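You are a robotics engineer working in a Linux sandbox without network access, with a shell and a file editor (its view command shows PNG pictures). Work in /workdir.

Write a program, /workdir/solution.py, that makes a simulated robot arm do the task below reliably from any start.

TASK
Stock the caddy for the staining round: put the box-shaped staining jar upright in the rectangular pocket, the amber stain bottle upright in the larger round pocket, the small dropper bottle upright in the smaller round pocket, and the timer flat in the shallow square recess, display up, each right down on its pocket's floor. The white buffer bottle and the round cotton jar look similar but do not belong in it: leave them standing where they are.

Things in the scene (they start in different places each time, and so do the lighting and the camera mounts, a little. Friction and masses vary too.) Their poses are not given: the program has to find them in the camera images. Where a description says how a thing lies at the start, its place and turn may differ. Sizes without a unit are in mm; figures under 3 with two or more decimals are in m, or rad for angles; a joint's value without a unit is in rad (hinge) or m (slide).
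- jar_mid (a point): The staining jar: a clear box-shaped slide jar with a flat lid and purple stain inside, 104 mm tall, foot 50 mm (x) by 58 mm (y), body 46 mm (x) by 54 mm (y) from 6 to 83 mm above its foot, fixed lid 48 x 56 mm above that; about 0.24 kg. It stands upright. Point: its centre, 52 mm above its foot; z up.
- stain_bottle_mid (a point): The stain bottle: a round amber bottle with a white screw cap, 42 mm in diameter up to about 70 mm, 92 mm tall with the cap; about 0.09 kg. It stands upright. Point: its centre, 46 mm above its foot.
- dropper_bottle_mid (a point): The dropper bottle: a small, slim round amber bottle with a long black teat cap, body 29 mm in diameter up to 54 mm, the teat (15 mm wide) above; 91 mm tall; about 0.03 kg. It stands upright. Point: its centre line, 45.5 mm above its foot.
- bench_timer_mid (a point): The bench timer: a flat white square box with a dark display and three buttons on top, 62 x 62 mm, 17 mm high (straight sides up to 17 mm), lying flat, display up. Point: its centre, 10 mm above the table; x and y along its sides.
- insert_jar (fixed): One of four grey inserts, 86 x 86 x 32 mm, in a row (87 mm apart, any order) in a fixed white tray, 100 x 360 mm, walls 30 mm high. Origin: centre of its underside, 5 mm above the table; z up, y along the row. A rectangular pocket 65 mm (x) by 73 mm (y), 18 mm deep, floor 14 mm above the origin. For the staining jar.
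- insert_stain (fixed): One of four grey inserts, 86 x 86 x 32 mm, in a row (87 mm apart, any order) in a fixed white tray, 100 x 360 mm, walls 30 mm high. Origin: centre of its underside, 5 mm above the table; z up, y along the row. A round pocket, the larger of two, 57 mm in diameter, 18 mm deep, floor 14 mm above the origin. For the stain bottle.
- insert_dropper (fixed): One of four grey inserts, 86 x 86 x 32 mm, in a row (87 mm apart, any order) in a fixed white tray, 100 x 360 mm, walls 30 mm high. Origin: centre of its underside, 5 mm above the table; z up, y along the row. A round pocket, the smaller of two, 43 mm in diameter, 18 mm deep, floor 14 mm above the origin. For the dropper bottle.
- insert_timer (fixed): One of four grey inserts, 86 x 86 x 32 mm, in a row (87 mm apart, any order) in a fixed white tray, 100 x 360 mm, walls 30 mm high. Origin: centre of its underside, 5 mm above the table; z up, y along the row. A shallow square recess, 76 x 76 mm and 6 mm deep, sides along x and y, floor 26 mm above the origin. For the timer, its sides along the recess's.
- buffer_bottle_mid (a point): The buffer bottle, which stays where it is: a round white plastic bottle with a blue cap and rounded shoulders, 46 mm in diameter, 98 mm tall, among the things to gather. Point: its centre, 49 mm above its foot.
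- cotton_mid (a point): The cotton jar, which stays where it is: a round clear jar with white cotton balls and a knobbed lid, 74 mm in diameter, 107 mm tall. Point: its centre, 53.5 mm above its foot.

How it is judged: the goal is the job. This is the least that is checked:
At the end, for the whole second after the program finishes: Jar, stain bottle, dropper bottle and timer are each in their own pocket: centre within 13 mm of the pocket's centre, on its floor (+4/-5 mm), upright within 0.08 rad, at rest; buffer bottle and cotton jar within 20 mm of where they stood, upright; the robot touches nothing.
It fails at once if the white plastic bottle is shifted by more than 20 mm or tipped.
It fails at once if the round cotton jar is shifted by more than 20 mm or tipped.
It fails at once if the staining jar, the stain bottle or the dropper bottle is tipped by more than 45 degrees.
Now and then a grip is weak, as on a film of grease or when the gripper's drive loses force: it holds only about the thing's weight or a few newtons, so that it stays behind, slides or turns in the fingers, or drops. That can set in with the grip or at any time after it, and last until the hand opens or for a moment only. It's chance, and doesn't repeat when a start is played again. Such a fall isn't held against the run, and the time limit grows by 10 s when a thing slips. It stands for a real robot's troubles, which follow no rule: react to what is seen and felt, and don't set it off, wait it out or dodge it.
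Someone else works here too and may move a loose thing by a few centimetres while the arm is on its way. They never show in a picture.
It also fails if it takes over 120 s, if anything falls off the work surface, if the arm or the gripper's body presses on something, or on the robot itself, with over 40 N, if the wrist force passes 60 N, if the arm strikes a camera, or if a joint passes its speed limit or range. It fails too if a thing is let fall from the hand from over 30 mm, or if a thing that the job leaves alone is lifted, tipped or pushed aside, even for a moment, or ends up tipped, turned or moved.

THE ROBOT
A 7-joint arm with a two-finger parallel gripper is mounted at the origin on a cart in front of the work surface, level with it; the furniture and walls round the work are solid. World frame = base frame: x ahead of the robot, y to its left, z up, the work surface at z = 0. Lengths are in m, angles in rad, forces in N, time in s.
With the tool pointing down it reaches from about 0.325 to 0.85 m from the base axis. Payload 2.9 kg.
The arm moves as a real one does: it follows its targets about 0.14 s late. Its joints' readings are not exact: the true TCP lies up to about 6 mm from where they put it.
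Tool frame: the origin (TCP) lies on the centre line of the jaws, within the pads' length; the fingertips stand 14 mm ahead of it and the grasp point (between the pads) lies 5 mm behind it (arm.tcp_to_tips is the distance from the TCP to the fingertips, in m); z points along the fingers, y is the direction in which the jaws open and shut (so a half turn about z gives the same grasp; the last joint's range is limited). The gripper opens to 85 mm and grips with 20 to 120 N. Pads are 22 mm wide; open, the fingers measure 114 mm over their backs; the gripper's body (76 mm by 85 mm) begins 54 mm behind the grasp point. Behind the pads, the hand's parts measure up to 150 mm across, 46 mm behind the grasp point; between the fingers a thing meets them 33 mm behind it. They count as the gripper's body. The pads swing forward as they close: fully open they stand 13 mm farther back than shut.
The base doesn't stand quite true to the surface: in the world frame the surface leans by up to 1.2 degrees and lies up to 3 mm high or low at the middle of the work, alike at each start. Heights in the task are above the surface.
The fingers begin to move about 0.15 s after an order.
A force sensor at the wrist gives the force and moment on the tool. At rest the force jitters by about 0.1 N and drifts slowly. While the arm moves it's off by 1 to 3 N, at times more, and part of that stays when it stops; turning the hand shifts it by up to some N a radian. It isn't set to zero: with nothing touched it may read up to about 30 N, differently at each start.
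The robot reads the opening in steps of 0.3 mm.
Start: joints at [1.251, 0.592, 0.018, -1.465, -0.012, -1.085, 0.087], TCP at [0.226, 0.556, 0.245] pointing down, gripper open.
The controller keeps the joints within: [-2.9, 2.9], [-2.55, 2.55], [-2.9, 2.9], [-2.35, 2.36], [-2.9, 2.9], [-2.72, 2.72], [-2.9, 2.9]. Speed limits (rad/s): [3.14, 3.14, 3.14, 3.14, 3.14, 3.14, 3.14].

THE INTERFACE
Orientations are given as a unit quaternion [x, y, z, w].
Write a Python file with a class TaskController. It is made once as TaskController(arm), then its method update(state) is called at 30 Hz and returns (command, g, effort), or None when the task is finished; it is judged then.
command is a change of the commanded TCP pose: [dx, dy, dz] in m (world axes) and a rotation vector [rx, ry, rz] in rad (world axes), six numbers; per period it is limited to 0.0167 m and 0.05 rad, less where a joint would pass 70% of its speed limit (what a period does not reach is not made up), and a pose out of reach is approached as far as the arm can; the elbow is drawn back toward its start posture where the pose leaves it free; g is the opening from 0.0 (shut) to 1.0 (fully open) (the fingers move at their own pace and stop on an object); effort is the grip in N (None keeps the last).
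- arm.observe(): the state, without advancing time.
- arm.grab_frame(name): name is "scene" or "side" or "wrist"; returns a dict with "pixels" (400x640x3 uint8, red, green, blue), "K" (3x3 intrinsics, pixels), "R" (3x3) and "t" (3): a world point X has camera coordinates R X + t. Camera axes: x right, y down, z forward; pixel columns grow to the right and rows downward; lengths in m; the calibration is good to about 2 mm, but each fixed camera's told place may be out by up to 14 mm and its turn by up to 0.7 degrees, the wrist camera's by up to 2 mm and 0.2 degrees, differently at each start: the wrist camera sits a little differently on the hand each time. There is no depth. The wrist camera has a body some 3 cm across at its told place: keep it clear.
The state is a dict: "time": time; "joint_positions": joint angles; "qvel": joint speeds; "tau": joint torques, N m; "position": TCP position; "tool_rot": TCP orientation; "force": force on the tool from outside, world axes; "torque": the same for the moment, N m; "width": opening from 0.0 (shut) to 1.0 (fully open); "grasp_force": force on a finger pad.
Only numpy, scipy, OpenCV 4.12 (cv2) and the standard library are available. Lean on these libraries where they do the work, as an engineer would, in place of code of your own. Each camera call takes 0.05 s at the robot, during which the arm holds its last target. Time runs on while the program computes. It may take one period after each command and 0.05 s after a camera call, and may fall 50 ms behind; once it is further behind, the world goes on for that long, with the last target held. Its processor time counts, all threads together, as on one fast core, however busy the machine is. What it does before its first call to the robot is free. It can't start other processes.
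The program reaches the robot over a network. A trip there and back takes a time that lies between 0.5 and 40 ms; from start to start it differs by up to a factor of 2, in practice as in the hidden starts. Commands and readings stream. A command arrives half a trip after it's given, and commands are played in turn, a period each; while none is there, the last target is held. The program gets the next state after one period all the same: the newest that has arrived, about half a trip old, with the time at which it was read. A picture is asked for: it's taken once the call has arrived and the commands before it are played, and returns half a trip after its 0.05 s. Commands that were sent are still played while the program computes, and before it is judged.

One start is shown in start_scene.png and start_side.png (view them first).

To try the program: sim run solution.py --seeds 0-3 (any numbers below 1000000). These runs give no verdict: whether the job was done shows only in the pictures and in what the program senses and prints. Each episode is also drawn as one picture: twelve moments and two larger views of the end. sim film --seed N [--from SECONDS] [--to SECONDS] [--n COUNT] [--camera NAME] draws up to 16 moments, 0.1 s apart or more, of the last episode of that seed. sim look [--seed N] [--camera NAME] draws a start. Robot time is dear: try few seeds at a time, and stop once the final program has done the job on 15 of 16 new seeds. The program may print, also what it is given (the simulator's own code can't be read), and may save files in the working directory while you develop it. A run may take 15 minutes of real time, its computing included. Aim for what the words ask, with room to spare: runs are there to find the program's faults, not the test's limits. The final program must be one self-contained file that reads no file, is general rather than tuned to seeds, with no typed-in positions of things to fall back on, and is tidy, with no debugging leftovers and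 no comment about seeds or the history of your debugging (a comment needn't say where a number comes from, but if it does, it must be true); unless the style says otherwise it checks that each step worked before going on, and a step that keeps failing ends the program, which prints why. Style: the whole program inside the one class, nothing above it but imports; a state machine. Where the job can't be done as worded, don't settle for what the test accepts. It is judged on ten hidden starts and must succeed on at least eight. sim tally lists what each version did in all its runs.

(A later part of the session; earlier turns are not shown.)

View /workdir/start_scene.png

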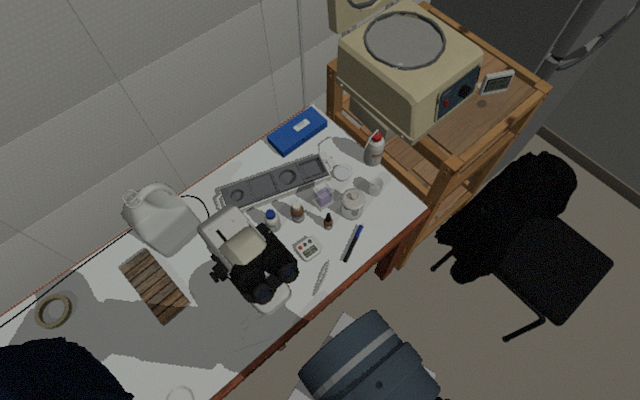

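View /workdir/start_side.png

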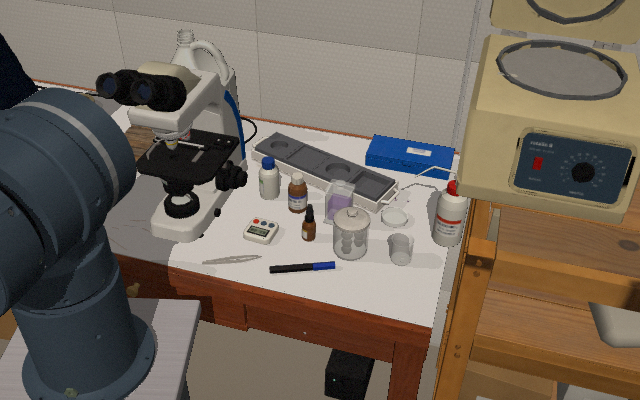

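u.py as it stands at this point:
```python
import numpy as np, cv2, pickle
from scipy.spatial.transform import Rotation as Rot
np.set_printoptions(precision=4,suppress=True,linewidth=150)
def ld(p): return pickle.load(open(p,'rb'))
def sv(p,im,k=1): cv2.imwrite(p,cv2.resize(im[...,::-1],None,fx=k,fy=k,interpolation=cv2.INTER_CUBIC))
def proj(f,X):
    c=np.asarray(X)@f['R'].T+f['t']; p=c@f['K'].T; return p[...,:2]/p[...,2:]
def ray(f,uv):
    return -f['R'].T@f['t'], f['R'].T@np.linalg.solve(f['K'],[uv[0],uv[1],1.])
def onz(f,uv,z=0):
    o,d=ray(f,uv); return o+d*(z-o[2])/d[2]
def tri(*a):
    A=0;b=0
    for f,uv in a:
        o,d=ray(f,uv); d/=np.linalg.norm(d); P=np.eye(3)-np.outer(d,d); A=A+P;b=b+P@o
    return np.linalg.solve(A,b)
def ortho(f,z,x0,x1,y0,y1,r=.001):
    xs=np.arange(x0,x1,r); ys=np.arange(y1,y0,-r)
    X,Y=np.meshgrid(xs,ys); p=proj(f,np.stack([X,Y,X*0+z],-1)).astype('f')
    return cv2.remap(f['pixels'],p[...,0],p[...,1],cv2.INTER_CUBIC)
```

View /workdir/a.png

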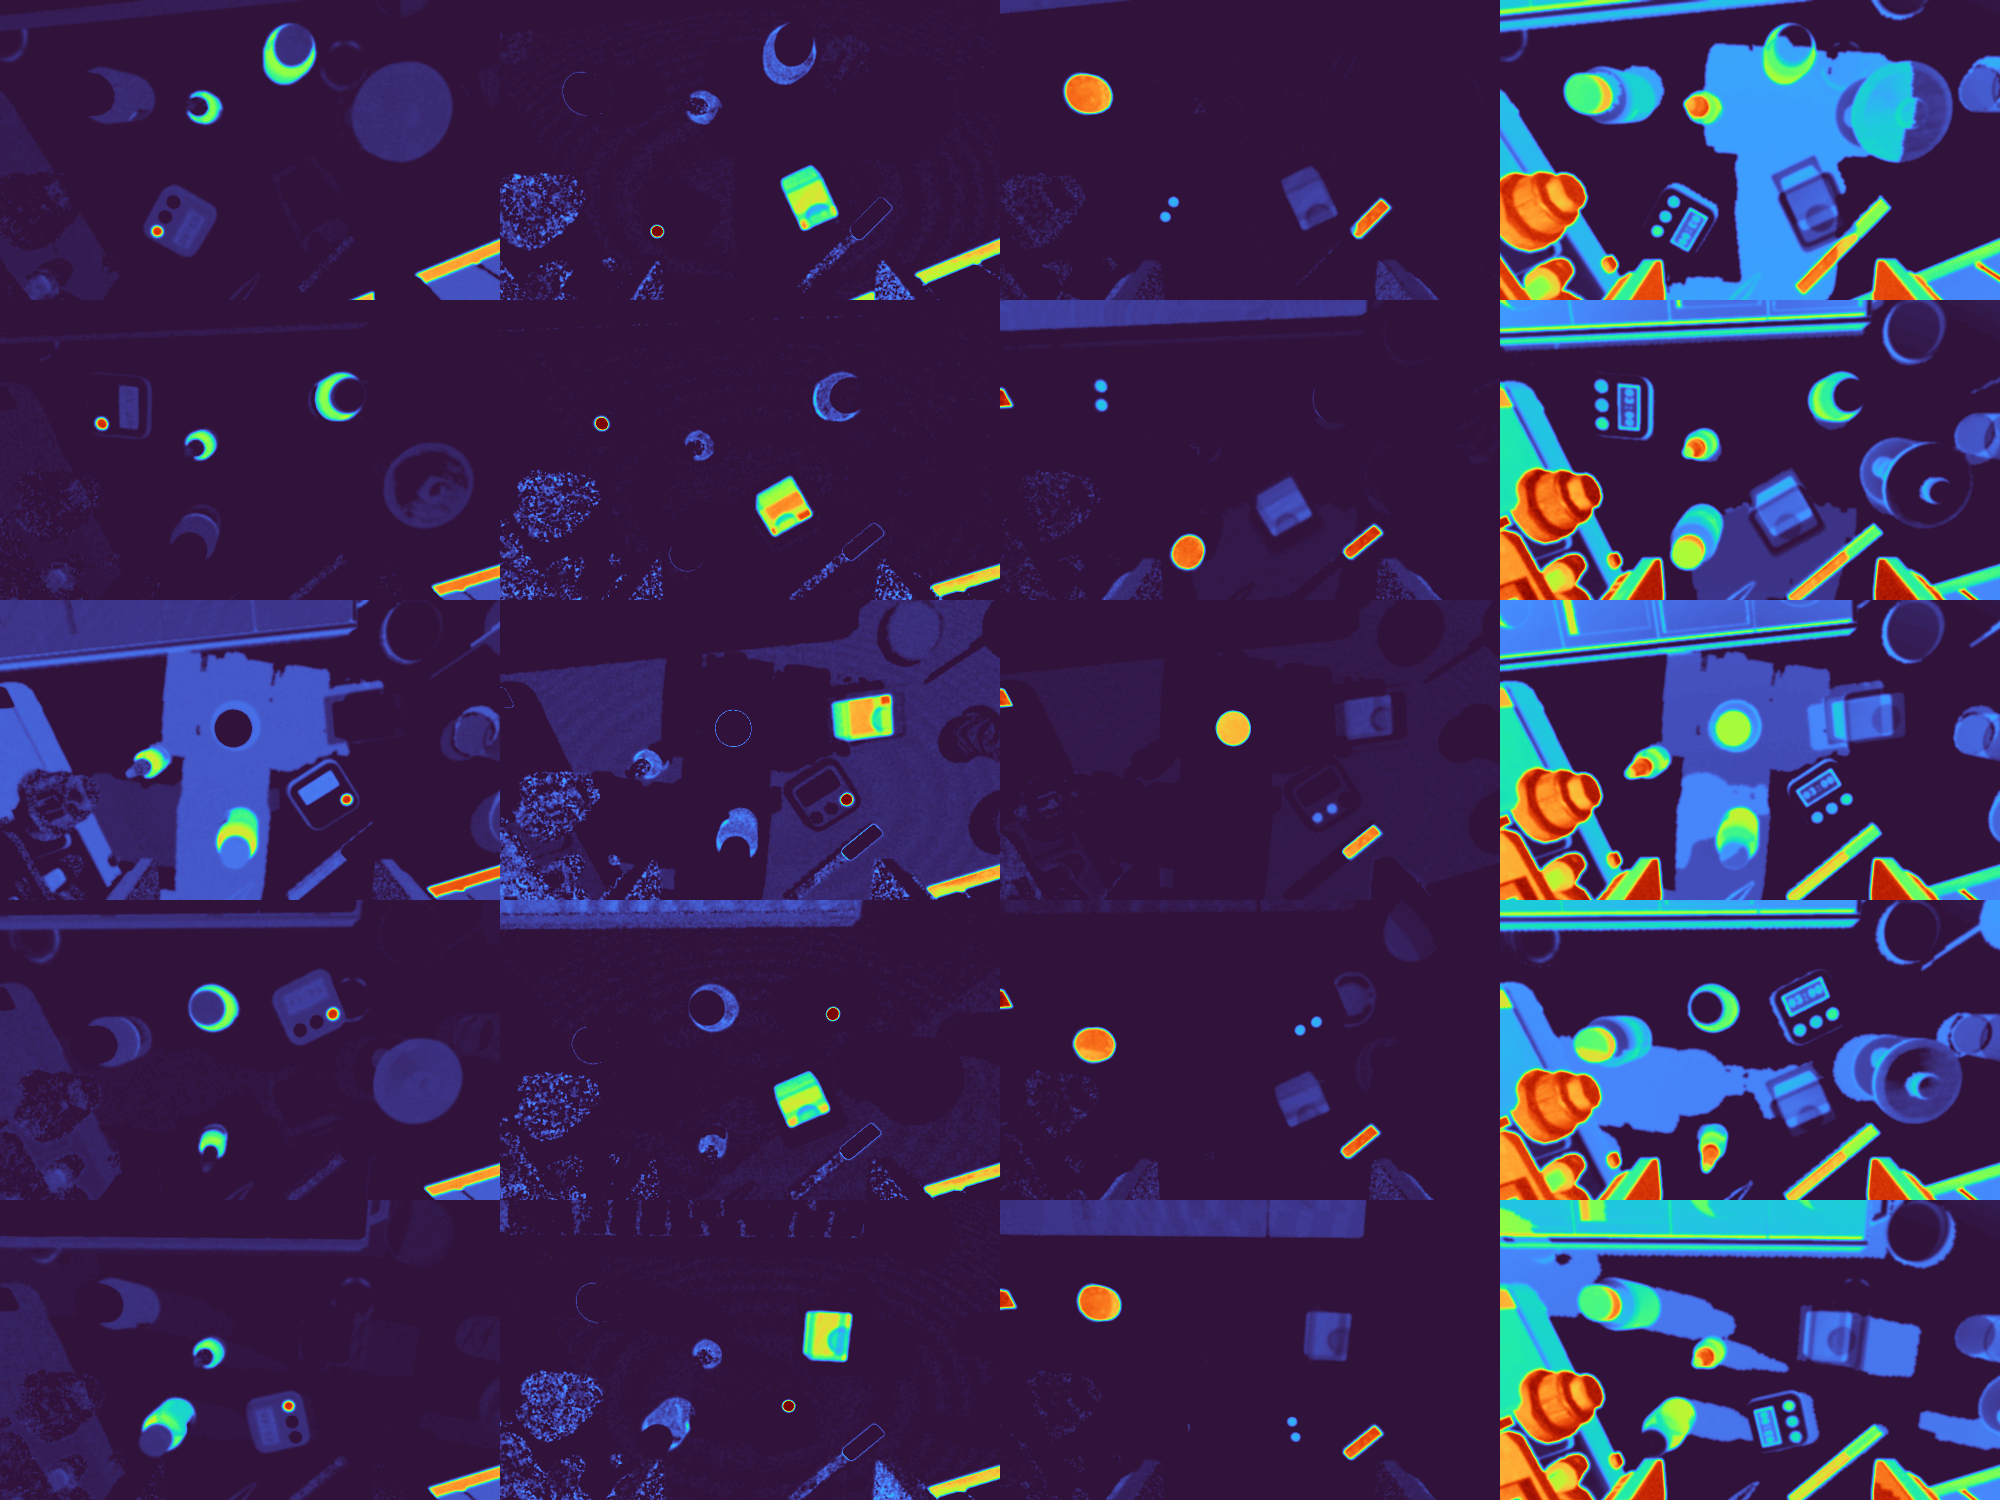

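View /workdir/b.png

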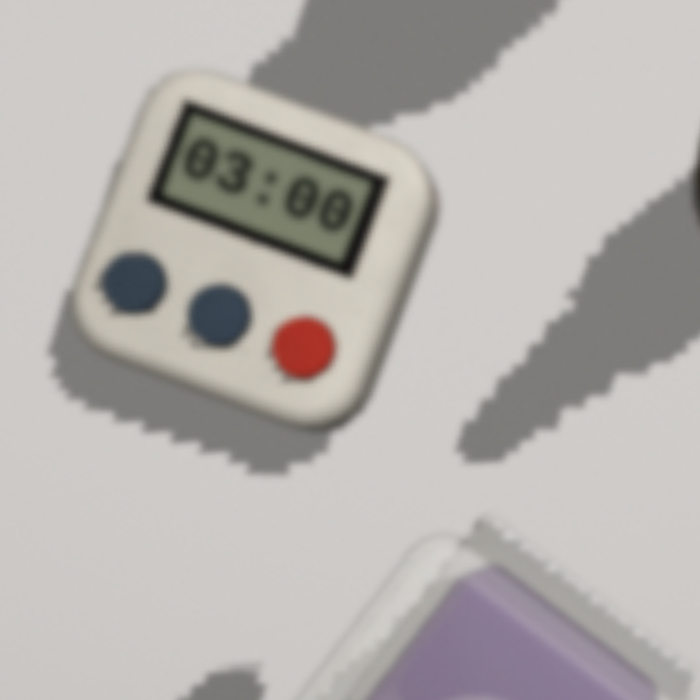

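```bash
cd /workdir; cat > vis.py <<'E'
    # ------------------------------------------------------------------ shapes

    @staticmethod
    def lathe(*rings, at=(0, 0)):
        """Vertices (m) of a round solid, from (radius, height) rings in mm."""
        a = np.linspace(0, 2 * np.pi, 32, endpoint=False)
        return np.vstack([np.c_[at[0] + r * np.cos(a), at[1] + r * np.sin(a), np.full(32, z)]
                          for r, z in rings]) / 1000

    @staticmethod
    def block(sx, sy, *heights, at=(0, 0)):
        """Vertices (m) of a box, or of a flat rectangle, from sizes in mm."""
        return np.array([(at[0] + i * sx / 2, at[1] + j * sy / 2, z)
                         for i in (-1, 1) for j in (-1, 1) for z in heights]) / 1000

    def build_shapes(self):
        """What each thing looks like: convex parts, upper ones first, each with the
        colour channel that is higher inside its outline ("any": either way)."""
        lathe, block = self.lathe, self.block
        self.shapes = {
            "jar": [(block(36, 44, 8, 58), "purple")],
            "stain": [(lathe((13.5, 77), (13.5, 92)), "unamber"),
                      (lathe((21, 1), (21, 62), (18, 70)), "amber")],
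            "dropper": [(lathe((9, 58), (9, 68), (5, 90)), "dark"),
                        (lathe((14.5, 1), (14.5, 47), (12, 54)), "amber")],
            "timer": [(lathe((6.2, 20), at=(18, -16)), "amber"),
                      (lathe((6.2, 20), at=(0, -16)), "dark"),
                      (lathe((6.2, 20), at=(-18, -16)), "dark"),
                      (block(43, 21, 19, at=(0, 11)), "dark")],
            "buffer": [(lathe((15, 82), (15, 98)), "blue")],
            "cotton": [(lathe((37, 88)), "any")],
            "tray": [(block(86, 347, 37), "dark")],
        }
        self.pocket_rims = {"jar": block(65, 73, 37), "stain": lathe((28.5, 37)),
                            "dropper": lathe((21.5, 37)), "timer": block(76, 76, 37)}

    # ------------------------------------------------------------------ vision

    def make_view(self, frame, state=None):
        """Add white-balanced colour channels to a frame and, for the wrist camera,
        a mask of what the fingers leave visible."""
        rgb = cv2.GaussianBlur(frame["pixels"].astype(np.float32), (0, 0), 0.7)
        sample = rgb[::8, ::8].reshape(-1, 3)
        level = sample.sum(1)
        rgb /= np.median(sample[level >= np.percentile(level, 70)], axis=0) + 1
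        r, g, b = cv2.split(cv2.log(rgb + 0.04))
        view = dict(frame, rgb=rgb, eye=-frame["R"].T @ frame["t"], amber=r - b, unamber=b - r,
                    blue=b - r, dark=-g, any=-g,
                    purple=3 * np.minimum(r + b - 2 * g, 4 * (r - g) + 0.1).clip(0, 0.25)
                    * (g > -1.6) * (r - b < 0.3))
        clear = np.zeros(g.shape, np.uint8)
        clear[3:-3, 3:-3] = 1
        if state is not None:
            gap = state["width"] * self.MAX_OPENING
            half, tip = gap / 2 - 0.001, self.tip_lead(gap) + 0.001
            tool = Rotation.from_quat(state["tool_rot"])
            for side in (1, -1):
                finger = np.array([(0.013, half, tip), (0.013, half + 0.011, tip),
                                   (-0.013, half, tip), (-0.013, half, -0.05),
                                   (0.024, half + 0.035, -0.035), (0.024, 0.085, -0.055),
                                   (0.0, 0.12, -0.055)]) * (1, side, 1)
                uv = self.project(view, state["position"] + tool.apply(finger))
                cv2.fillConvexPoly(clear, cv2.convexHull(uv.astype(np.int32)), 0)
            clear[-50:] = 0
        view["clear"] = clear
        return view

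    @staticmethod
    def project(view, points):
        p = (points @ view["R"].T + view["t"]) @ view["K"].T
        return p[..., :2] / np.maximum(p[..., 2:], 1e-3)

    @staticmethod
    def unproject(view, uv, z):
        ray = view["R"].T @ np.linalg.solve(view["K"], [uv[0], uv[1], 1.0])
        return view["eye"] + ray * (z - view["eye"][2]) / ray[2]

    @staticmethod
    def sample(image, uv):
        """The image at an (n, m, 2) array of pixel positions; zero outside it."""
        return cv2.remap(image, uv.astype(np.float32), None, cv2.INTER_LINEAR)

    @staticmethod
    def placed(pose, points):
        """World coordinates of a thing's own points; pose is (x, y, z of its foot, yaw)."""
        c, s = np.cos(pose[3]), np.sin(pose[3])
        return points @ np.array([[c, s, 0], [-s, c, 0], [0, 0, 1]]) + pose[:3]

    def outline(self, shape, pose, view):
        """Yield, per part, the own points on its visible outline, their outward
        normals in the image and the part's channel."""
        above = []
        for vertices, channel in shape:
            uv = self.project(view, self.placed(pose, vertices)).astype(np.float32)
            ring = cv2.convexHull(uv, returnPoints=False).ravel()
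            ring = np.append(ring, ring[0])
            step = np.diff(uv[ring], axis=0)
            length = np.linalg.norm(step, axis=1) + 1e-6
            run = np.r_[0, np.cumsum(length)]
            count = int(np.clip(run[-1] / 3, 12, 90))
            at = (np.arange(count) + 0.5) * run[-1] / count
            edge = np.searchsorted(run, at) - 1
            share = ((at - run[edge]) / length[edge])[:, None]
            points = vertices[ring[edge]] * (1 - share) + vertices[ring[edge + 1]] * share
            normals = step[edge][:, ::-1] * (1, -1) / length[edge, None]
            pixels = self.project(view, self.placed(pose, points))
            keep = self.sample(view["clear"], pixels[None])[0] > 0
            for hull in above:
                keep &= [cv2.pointPolygonTest(hull, tuple(p), True) < -1.5 for p in pixels]
            if channel == "unamber":  # a white cap shows only against its own bottle
                body = self.project(view, self.placed(pose, shape[-1][0])).astype(np.float32)
                body = cv2.convexHull(body)
                keep &= [cv2.pointPolygonTest(body, tuple(p), True) > 2 for p in pixels]
            above.append(uv[ring])
            if keep.any():
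                yield points[keep], normals[keep], channel

    def edge_strength(self, view, channel, uv, normals):
        """0..1: how clearly the channel steps down across the outline at uv."""
        image = view[channel]
        step = self.sample(image, uv - 1.2 * normals) - self.sample(image, uv + 1.2 * normals)
        if channel == "any":
            return np.minimum(np.abs(step) / 0.05, 1)
        return np.clip(step / 0.2, 0, 1)

    def shift_scores(self, shape, pose, view, shifts):
        """Mean edge strength along the outline for each shift of the pose."""
        total, count = np.zeros(len(shifts)), 0
        for points, normals, channel in self.outline(shape, pose, view):
            uv = self.project(view, self.placed(pose, points) + shifts[:, None])
            total += self.edge_strength(view, channel, uv, normals).sum(1)
            count += len(points)
        return total / max(count, 20)

    @staticmethod
    def shift_grid(reach, step):
        x, y = np.meshgrid(*[np.arange(-reach, reach + step / 2, step)] * 2)
        return np.c_[x.ravel(), y.ravel(), np.zeros(x.size)]

    def search(self, shape, poses, view, reach, step):
        """The best of some poses, each shifted over a grid. Returns (pose, score)."""
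        shifts = self.shift_grid(reach, step)
        scores = np.array([self.shift_scores(shape, pose, view, shifts) for pose in poses])
        i, j = np.unravel_index(scores.argmax(), scores.shape)
        return poses[i] + np.r_[shifts[j], 0], scores[i, j]

    def match_edges(self, shape, pose, view, reach):
        """Look along each outline normal for the edge. Returns own points, normals,
        the edge pixels found for them and the number of points tried."""
        offsets = np.arange(-reach, reach + 0.1, 0.25)
        found, tried = [(np.zeros((0, 3)), np.zeros((0, 2)), np.zeros((0, 2)))], 0
        for points, normals, channel in self.outline(shape, pose, view):
            base, n = self.project(view, self.placed(pose, points)), normals[:, None]
            uv = base[:, None] + offsets[:, None] * n
            strength = self.edge_strength(view, channel, uv, n)
            contrast = np.linalg.norm(self.sample(view["rgb"], uv - n)
                                      - self.sample(view["rgb"], uv + n), axis=2)
            best = (strength ** 2 * contrast).argmax(1)
            rows = np.arange(len(best))
            good = (strength[rows, best] > 0.35) & (best > 0) & (best < len(offsets) - 1)
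            found.append((points[good], normals[good], uv[rows, best][good]))
            tried += len(points)
        return *map(np.vstack, zip(*found)), tried

    def fit(self, shape, pose, views, z_spread=0.0005):
        """Refine a pose on the edges in one or more views. Returns (pose, support),
        the support being the share of the outline that lies on an edge."""
        start = np.array(pose, float)
        spread = np.array([0.02, 0.02, z_spread, 0.1])
        change = np.zeros(4)
        for reach in (4, 2.5, 2):
            matches = [self.match_edges(shape, start + change * spread, v, reach) for v in views]

            def misfit(change):
                pose = start + change * spread
                return np.concatenate([
                    ((self.project(view, self.placed(pose, points)) - pixels) * normals).sum(1)
                    for view, (points, normals, pixels, _) in zip(views, matches)])

            change = least_squares(
                lambda c: np.r_[np.arcsinh(misfit(c) / 0.5), 3 * c], change, method="lm").x
        tried = sum(match[3] for match in matches)
        return start + change * spread, np.sum(np.abs(misfit(change)) < 1.2) / max(tried, 20)

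    def locate(self, name, view, around, radius):
        """Find an upright thing within a radius of a point on its supporting surface.
        Returns (pose, support)."""
        shape, z = self.shapes[name], around[2]
        if name == "cotton":
            guesses = [self.search(shape, [np.r_[around[:3], 0]], view, radius, 0.003)]
        else:
            channel, threshold, anchor, (small, large), yaws, reach = self.CUES[name]
            mask = ((view[channel] > threshold) & (view["clear"] > 0)).astype(np.uint8)
            guesses = []
            for contour in cv2.findContours(mask, cv2.RETR_EXTERNAL, cv2.CHAIN_APPROX_SIMPLE)[0]:
                if cv2.contourArea(contour) < 12:
                    continue
                centre, size = cv2.minEnclosingCircle(contour)
                spot = self.unproject(view, centre, z + anchor[2])
                size *= 2 * (view["R"] @ spot + view["t"])[2] / view["K"][0, 0]
                if small < size < large and np.linalg.norm(spot[:2] - around[:2]) < radius + 0.02:
                    poses = [np.r_[self.placed(np.r_[spot, yaw], -np.array(anchor)), yaw]
                             for yaw in np.radians(yaws)]
                    guesses.append(self.search(shape, poses, view, reach, 0.0015))
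        guesses.sort(key=lambda guess: -guess[1])
        return max((self.fit(shape, pose, [view]) for pose, _ in guesses[:2]),
                   key=lambda result: result[1], default=(None, 0.0))

    def spot_tray(self, views):
        """Rough pose of the tray: the best dark strip on white, in top-down maps made
        from the fixed cameras. Its x axis points away from the robot."""
        cell = 0.005
        x, y = np.meshgrid(np.arange(0, 1, cell), np.arange(-1, 1, cell))
        plane = np.dstack([x, y, np.full_like(x, self.INSERT_TOP)])
        slopes = []
        for view in views:
            dark = cv2.GaussianBlur(self.sample(view["dark"], self.project(view, plane)), (0, 0), 1)
            gy, gx = np.gradient(dark)
            slopes.append(np.dstack([gx, gy]) / (np.hypot(gx, gy)[..., None] + 0.03))
        reachable = (np.hypot(x, y) > self.REACH[0]) & (np.hypot(x, y) < self.REACH[1])
        ku, kv = np.meshgrid(*[np.arange(-38, 39) * cell] * 2)
        best = (-np.inf, None)
        for yaw in np.radians(np.arange(0, 180, 3)):
            c, s = np.cos(yaw), np.sin(yaw)
            strip = (np.abs(ku * c + kv * s) < 0.045) & (np.abs(kv * c - ku * s) < 0.176)
            ky, kx = np.gradient(strip.astype(np.float32))
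            score = reachable * sum(
                cv2.dilate(cv2.filter2D(slope[..., 0], -1, kx) + cv2.filter2D(slope[..., 1], -1, ky),
                           np.ones((5, 5))) for slope in slopes)
            i = np.unravel_index(score.argmax(), score.shape)
            if score[i] > best[0]:
                outward = yaw if x[i] * c + y[i] * s > 0 else yaw - np.pi
                best = (score[i], np.array([x[i], y[i], 0.0, outward]))
        return best[1]

    def measure_tray(self, views):
        """Refine the tray's pose and tell its inserts apart. Returns the support."""
        strip = self.shapes["tray"]
        poses = [self.tray + (0, 0, 0, turn) for turn in np.arange(-0.08, 0.081, 0.01)]
        pose, _ = self.search(strip, poses, views[0], 0.036, 0.002)
        pose, _ = self.fit(strip, pose, views, 0.01)
        rows = (np.arange(4) - 1.5) * self.INSERT_PITCH
        shifts = self.shift_grid(0.002, 0.001)
        scores = [[sum(self.shift_scores([(rim + (0, row, 0), "any")], pose, view, shifts)
                       for view in views).max() for row in rows]
                  for rim in self.pocket_rims.values()]
        order = linear_sum_assignment(scores, maximize=True)[1]
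        self.rows = dict(zip(self.pocket_rims, rows[order]))
        rims = [(rim + (0, self.rows[name], 0), "any") for name, rim in self.pocket_rims.items()]
        self.tray, support = self.fit(rims, pose, views, 0.01)
        return support
E
cat > head0.py <<'E'
import cv2
import numpy as np
from scipy.optimize import least_squares, linear_sum_assignment
from scipy.spatial.transform import Rotation
class TaskController:
    MAX_OPENING=.085; INSERT_TOP=.037; INSERT_PITCH=.087; REACH=(.325,.85)
    CUES = {
        "jar": ("purple", 0.3, (0, 0, 0.035), (0.035, 0.10), range(0, 180, 6), 0.006),
        "stain": ("amber", 0.5, (0, 0, 0.048), (0.033, 0.085), (0,), 0.015),
        "dropper": ("amber", 0.5, (0, 0, 0.036), (0.018, 0.06), (0,), 0.012),
        "timer": ("amber", 0.8, (0.018, -0.016, 0.02), (0.007, 0.018), range(0, 360, 4), 0.0),
        "buffer": ("blue", 0.6, (0, 0, 0.092), (0.022, 0.05), (0,), 0.006),
    }
    def tip_lead(self,gap): return .014-.013*(gap/.085)**2.4
    def __init__(self,arm): self.build_shapes()
E
cat > t1.py <<'E'
from u import *
import time
exec(open('head0.py').read()+open('vis.py').read())
C=TaskController(None)
def draw(im,shape,pose,v,k):
    for p,n,c in C.outline(shape,pose,v):
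        for q in C.project(v,C.placed(pose,p)): cv2.circle(im,(int((q[0]+.5)*k),int((q[1]+.5)*k)),1,(0,255,0),-1)
if __name__=='__main__':
  ims=[]
  for p,ids in [('p1_0',(2,8,3,4,11)),('p2_0',(2,3,4,5)),('p2_1',(2,3,4,5)),('p2_2',(2,3,4,5)),('p2_3',(2,3,4,5))]:
    fr,log=ld(f'd/{p}.pkl'); t=time.time()
    C.tray=C.spot_tray([C.make_view(fr[0][1][n]) for n in('scene','side')]); print(p,C.tray,time.time()-t)
    V=[C.make_view(fr[i][1]['wrist'],fr[i][0]) for i in ids]; t=time.time()
    print(C.measure_tray(V[:2]),C.tray,C.rows,time.time()-t)
    I=[cv2.resize(v['pixels']//2+v['pixels']//2*v['clear'][...,None],None,fx=1.5,fy=1.5) for v in V]
    for v,im in zip(V,I): draw(im,[(r+(0,C.rows[n],0),'any') for n,r in C.pocket_rims.items()],C.tray,v,1.5)
    for n in ('jar','stain','dropper','timer','buffer','cotton'):
        for j,(v,im) in enumerate(zip(V,I)):
            if j==1: continue
            t=time.time(); pose,s=C.locate(n,v,C.placed(C.tray,np.array([-.19,0,0])),.25); print(' ',n,j,pose,round(s,2),round(time.time()-t,3))
            if pose is not None: draw(im,C.shapes[n],pose,v,1.5)
    ims.append(np.hstack([I[1][:420,100:860],I[2][:420,200:960],I[3][:420,200:800]]))
  sv('a.png',np.vstack(ims))
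E
python3 t1.py
```

View /workdir/a.png

```text
p1_0 [ 0.54   -0.385   0.     -0.6283] 0.8882029056549072
0.6277665995975855 [ 0.5637 -0.3851 -0.0022 -0.6114] {'jar': np.float64(0.0435), 'stain': np.float64(0.1305), 'dropper': np.float64(-0.0435), 'timer': np.float64(-0.1305)} 0.15228676795959473
  jar 0 [ 0.3009 -0.3623 -0.0022  1.2935] 0.97 0.015
  jar 2 [ 0.3009 -0.3628 -0.0022  1.3284] 0.92 0.039
  jar 3 [ 0.3025 -0.3616 -0.0022  1.3208] 0.92 0.025
  jar 4 [ 0.2999 -0.3633 -0.0022  1.3254] 0.88 0.016
  stain 0 [ 0.4101 -0.4264 -0.0022  0.0003] 0.96 0.009
  stain 2 [ 0.4108 -0.4264 -0.0022  0.0548] 0.93 0.02
  stain 3 [ 0.4122 -0.4256 -0.0022  0.0647] 0.99 0.019
  stain 4 [ 0.4122 -0.4273 -0.0022 -0.0344] 0.91 0.011
  dropper 0 [ 0.4259 -0.3417 -0.0022  0.0014] 0.79 0.019
  dropper 2 [ 0.4273 -0.3425 -0.0022  0.0017] 0.62 0.026
  dropper 3 [ 0.4284 -0.3408 -0.0022  0.0003] 0.68 0.021
  dropper 4 [ 0.4296 -0.3423 -0.0022  0.0538] 0.67 0.029
  timer 0 None 0.0 0.001
  timer 2 [ 0.3585 -0.2436 -0.0021  1.891 ] 1.0 0.06
  timer 3 [ 0.3596 -0.2429 -0.0021  1.8965] 0.99 0.18
  timer 4 [ 0.3595 -0.244  -0.002   1.8952] 0.84 0.067
  buffer 0 [ 0.482  -0.2909 -0.0022 -0.0006] 1.0 0.016
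  buffer 2 [ 0.4825 -0.2905 -0.0022  0.0899] 0.91 0.02
  buffer 3 [ 0.4833 -0.2891 -0.0022 -0.1755] 0.96 0.02
  buffer 4 [ 0.4837 -0.2901 -0.0023 -0.2415] 0.95 0.017
  cotton 0 [ 0.3202 -0.4593 -0.0021  0.0006] 0.92 0.133
  cotton 2 [ 0.3205 -0.4599 -0.0021 -0.0115] 0.81 0.124
  cotton 3 [ 0.3218 -0.4595 -0.0019  0.004 ] 0.64 0.159
  cotton 4 [ 0.4516 -0.1937 -0.0022 -0.0078] 0.5 0.106
p2_0 [ 0.575 -0.385  0.    -0.576] 0.8932020664215088
0.7030651340996169 [ 0.5634 -0.3846 -0.0015 -0.5577] {'jar': np.float64(-0.0435), 'stain': np.float64(0.1305), 'dropper': np.float64(0.0435), 'timer': np.float64(-0.1305)} 0.143280029296875
  jar 0 [ 0.3256 -0.3501 -0.0015  3.0372] 0.9 0.018
  jar 2 [ 0.3269 -0.3487 -0.0015  3.0881] 0.97 0.023
  jar 3 [ 0.328  -0.3476 -0.0016  3.0771] 0.89 0.022
  stain 0 [ 0.3833 -0.4492 -0.0015 -0.0027] 0.78 0.008
  stain 2 [ 0.3864 -0.4482 -0.0015  0.0408] 0.67 0.014
  stain 3 [ 0.3883 -0.4462 -0.0015  0.0176] 0.51 0.009
  dropper 0 [ 0.4217 -0.3165 -0.0015 -0.0017] 0.78 0.024
  dropper 2 [ 0.4232 -0.3146 -0.0015  0.0025] 0.67 0.027
  dropper 3 [ 0.4237 -0.315  -0.0015  0.0148] 0.56 0.017
  timer 0 [ 0.4991 -0.2693 -0.0015  2.4472] 0.97 0.056
  timer 2 [ 0.5    -0.2678 -0.0014  2.4514] 0.85 0.065
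  timer 3 [ 0.3921 -0.4588 -0.0015  3.6499] 0.27 0.075
  buffer 0 [ 0.3523 -0.2628 -0.0015  0.0008] 1.0 0.026
  buffer 2 [ 0.3531 -0.2608 -0.0015 -0.1004] 0.97 0.034
  buffer 3 [ 0.3539 -0.2591 -0.0016 -0.1973] 0.98 0.017
  cotton 0 [ 0.282  -0.4671 -0.0014  0.0016] 0.87 0.128
  cotton 2 [ 0.3888 -0.172  -0.0015  0.0126] 0.32 0.207
  cotton 3 [ 0.4974 -0.4017 -0.0015 -0.0173] 0.43 0.139
p2_1 [ 0.56   -0.39    0.     -0.5236] 0.8943891525268555
0.626204238921002 [ 0.5581 -0.3659  0.     -0.5044] {'jar': np.float64(0.0435), 'stain': np.float64(-0.1305), 'dropper': np.float64(0.1305), 'timer': np.float64(-0.0435)} 0.12852144241333008
  jar 0 [ 0.3561 -0.4596 -0.      2.6966] 0.9 0.018
  jar 2 [ 0.3581 -0.4574 -0.      2.6881] 0.73 0.018
  jar 3 [ 0.3643 -0.4564  0.      1.1119] 0.78 0.014
  stain 0 [ 0.3241 -0.2944  0.     -0.0045] 0.76 0.009
  stain 2 [ 0.3271 -0.2933 -0.      0.0243] 0.78 0.012
  stain 3 [ 0.3288 -0.2926 -0.     -0.0655] 0.79 0.015
  dropper 0 [ 0.4372 -0.2654  0.      0.0003] 0.72 0.02
  dropper 2 [ 0.4369 -0.2646  0.     -0.0045] 0.61 0.019
  dropper 3 [ 0.4373 -0.265  -0.      0.0562] 0.64 0.028
  timer 0 [ 0.3055 -0.3903  0.0001  4.6974] 1.0 0.058
  timer 2 [ 0.3067 -0.3886  0.0001  4.7063] 1.0 0.063
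  timer 3 [ 0.3082 -0.388   0.0002  4.7038] 0.97 0.143
  buffer 0 [ 0.4175 -0.3583  0.      0.0027] 1.0 0.016
  buffer 2 [ 0.4183 -0.3566  0.     -0.1184] 1.0 0.034
  buffer 3 [ 0.4198 -0.3558 -0.0001  0.222 ] 0.91 0.021
  cotton 0 [ 0.565  -0.332   0.     -0.0134] 0.59 0.084
  cotton 2 [ 0.3911 -0.1708  0.     -0.0078] 0.22 0.223
  cotton 3 [ 0.5088 -0.3958  0.      0.0214] 0.5 0.16
p2_2 [ 0.57   -0.37    0.     -0.6283] 0.9002978801727295
0.7428571428571429 [ 0.5735 -0.3845 -0.001  -0.5916] {'jar': np.float64(0.0435), 'stain': np.float64(-0.1305), 'dropper': np.float64(0.1305), 'timer': np.float64(-0.0435)} 0.12910151481628418
  jar 0 [ 0.3227 -0.3692 -0.001   2.9584] 0.85 0.019
  jar 2 [ 0.3238 -0.3675 -0.001   2.9741] 0.73 0.018
  jar 3 [ 0.3258 -0.3676 -0.0012  2.969 ] 0.61 0.021
  stain 0 [ 0.4419 -0.3491 -0.001  -0.015 ] 0.94 0.012
  stain 2 [ 0.4427 -0.3481 -0.0011  0.1067] 0.81 0.014
  stain 3 [ 0.4456 -0.3475 -0.0011 -0.0127] 0.67 0.018
  dropper 0 [ 0.3331 -0.2663 -0.001  -0.0008] 0.65 0.016
  dropper 2 [ 0.3331 -0.2657 -0.001   0.0006] 0.53 0.025
  dropper 3 [ 0.3351 -0.2667 -0.001   0.0042] 0.55 0.023
  timer 0 [ 0.3915 -0.4264 -0.001   4.5694] 1.0 0.058
  timer 2 [ 0.3921 -0.4248 -0.0009  4.5629] 1.0 0.064
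  timer 3 [ 0.3944 -0.4249 -0.0009  4.5669] 0.99 0.072
  buffer 0 [ 0.4706 -0.2558 -0.001   0.0004] 0.71 0.026
  buffer 2 [ 0.4714 -0.2554 -0.001   0.1978] 0.95 0.026
  buffer 3 [ 0.2821 -0.3899 -0.001  -0.0005] 0.15 0.013
  cotton 0 [ 0.2916 -0.461  -0.001   0.0076] 0.8 0.081
  cotton 2 [ 0.2927 -0.4597 -0.0009 -0.0108] 0.83 0.125
  cotton 3 [ 0.5492 -0.3521 -0.001   0.0518] 0.32 0.148
p2_3 [ 0.565  -0.375   0.     -0.6283] 0.8799121379852295
0.6718146718146718 [ 0.5532 -0.3802 -0.0011 -0.6136] {'jar': np.float64(0.0435), 'stain': np.float64(-0.0435), 'dropper': np.float64(-0.1305), 'timer': np.float64(0.1305)} 0.1291651725769043
  jar 0 [ 0.361  -0.4238 -0.0012  0.9143] 0.95 0.018
  jar 2 [ 0.3624 -0.4218 -0.0012  0.936 ] 0.82 0.023
  jar 3 [ 0.3645 -0.4191 -0.0013  0.9252] 0.85 0.022
  stain 0 [ 0.3742 -0.2418 -0.0011 -0.0058] 0.84 0.008
  stain 2 [ 0.3764 -0.2409 -0.0012 -0.0438] 0.79 0.02
  stain 3 [ 0.3784 -0.2384 -0.0012  0.0806] 0.86 0.018
  dropper 0 [ 0.4119 -0.3187 -0.0011 -0.0006] 0.59 0.031
  dropper 2 [ 0.412  -0.3165 -0.0011 -0.0113] 0.67 0.023
  dropper 3 [ 0.4135 -0.315  -0.0011 -0.0032] 0.55 0.019
  timer 0 None 0.0 0.0
  timer 2 [ 0.3076 -0.3306 -0.0011  5.9211] 1.0 0.132
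  timer 3 [ 0.3095 -0.3281 -0.001   5.9182] 0.99 0.069
  buffer 0 [ 0.4929 -0.2816 -0.0011  0.0004] 0.92 0.027
  buffer 2 [ 0.4938 -0.28   -0.0012 -0.2492] 0.91 0.027
  buffer 3 [ 0.4958 -0.2763 -0.0011  0.0049] 1.0 0.014
  cotton 0 [ 0.5639 -0.3482 -0.0011  0.0054] 0.51 0.085
  cotton 2 [ 0.3876 -0.1722 -0.0011  0.0036] 0.42 0.141
  cotton 3 [ 0.5286 -0.337  -0.0013 -0.0418] 0.41 0.138
```

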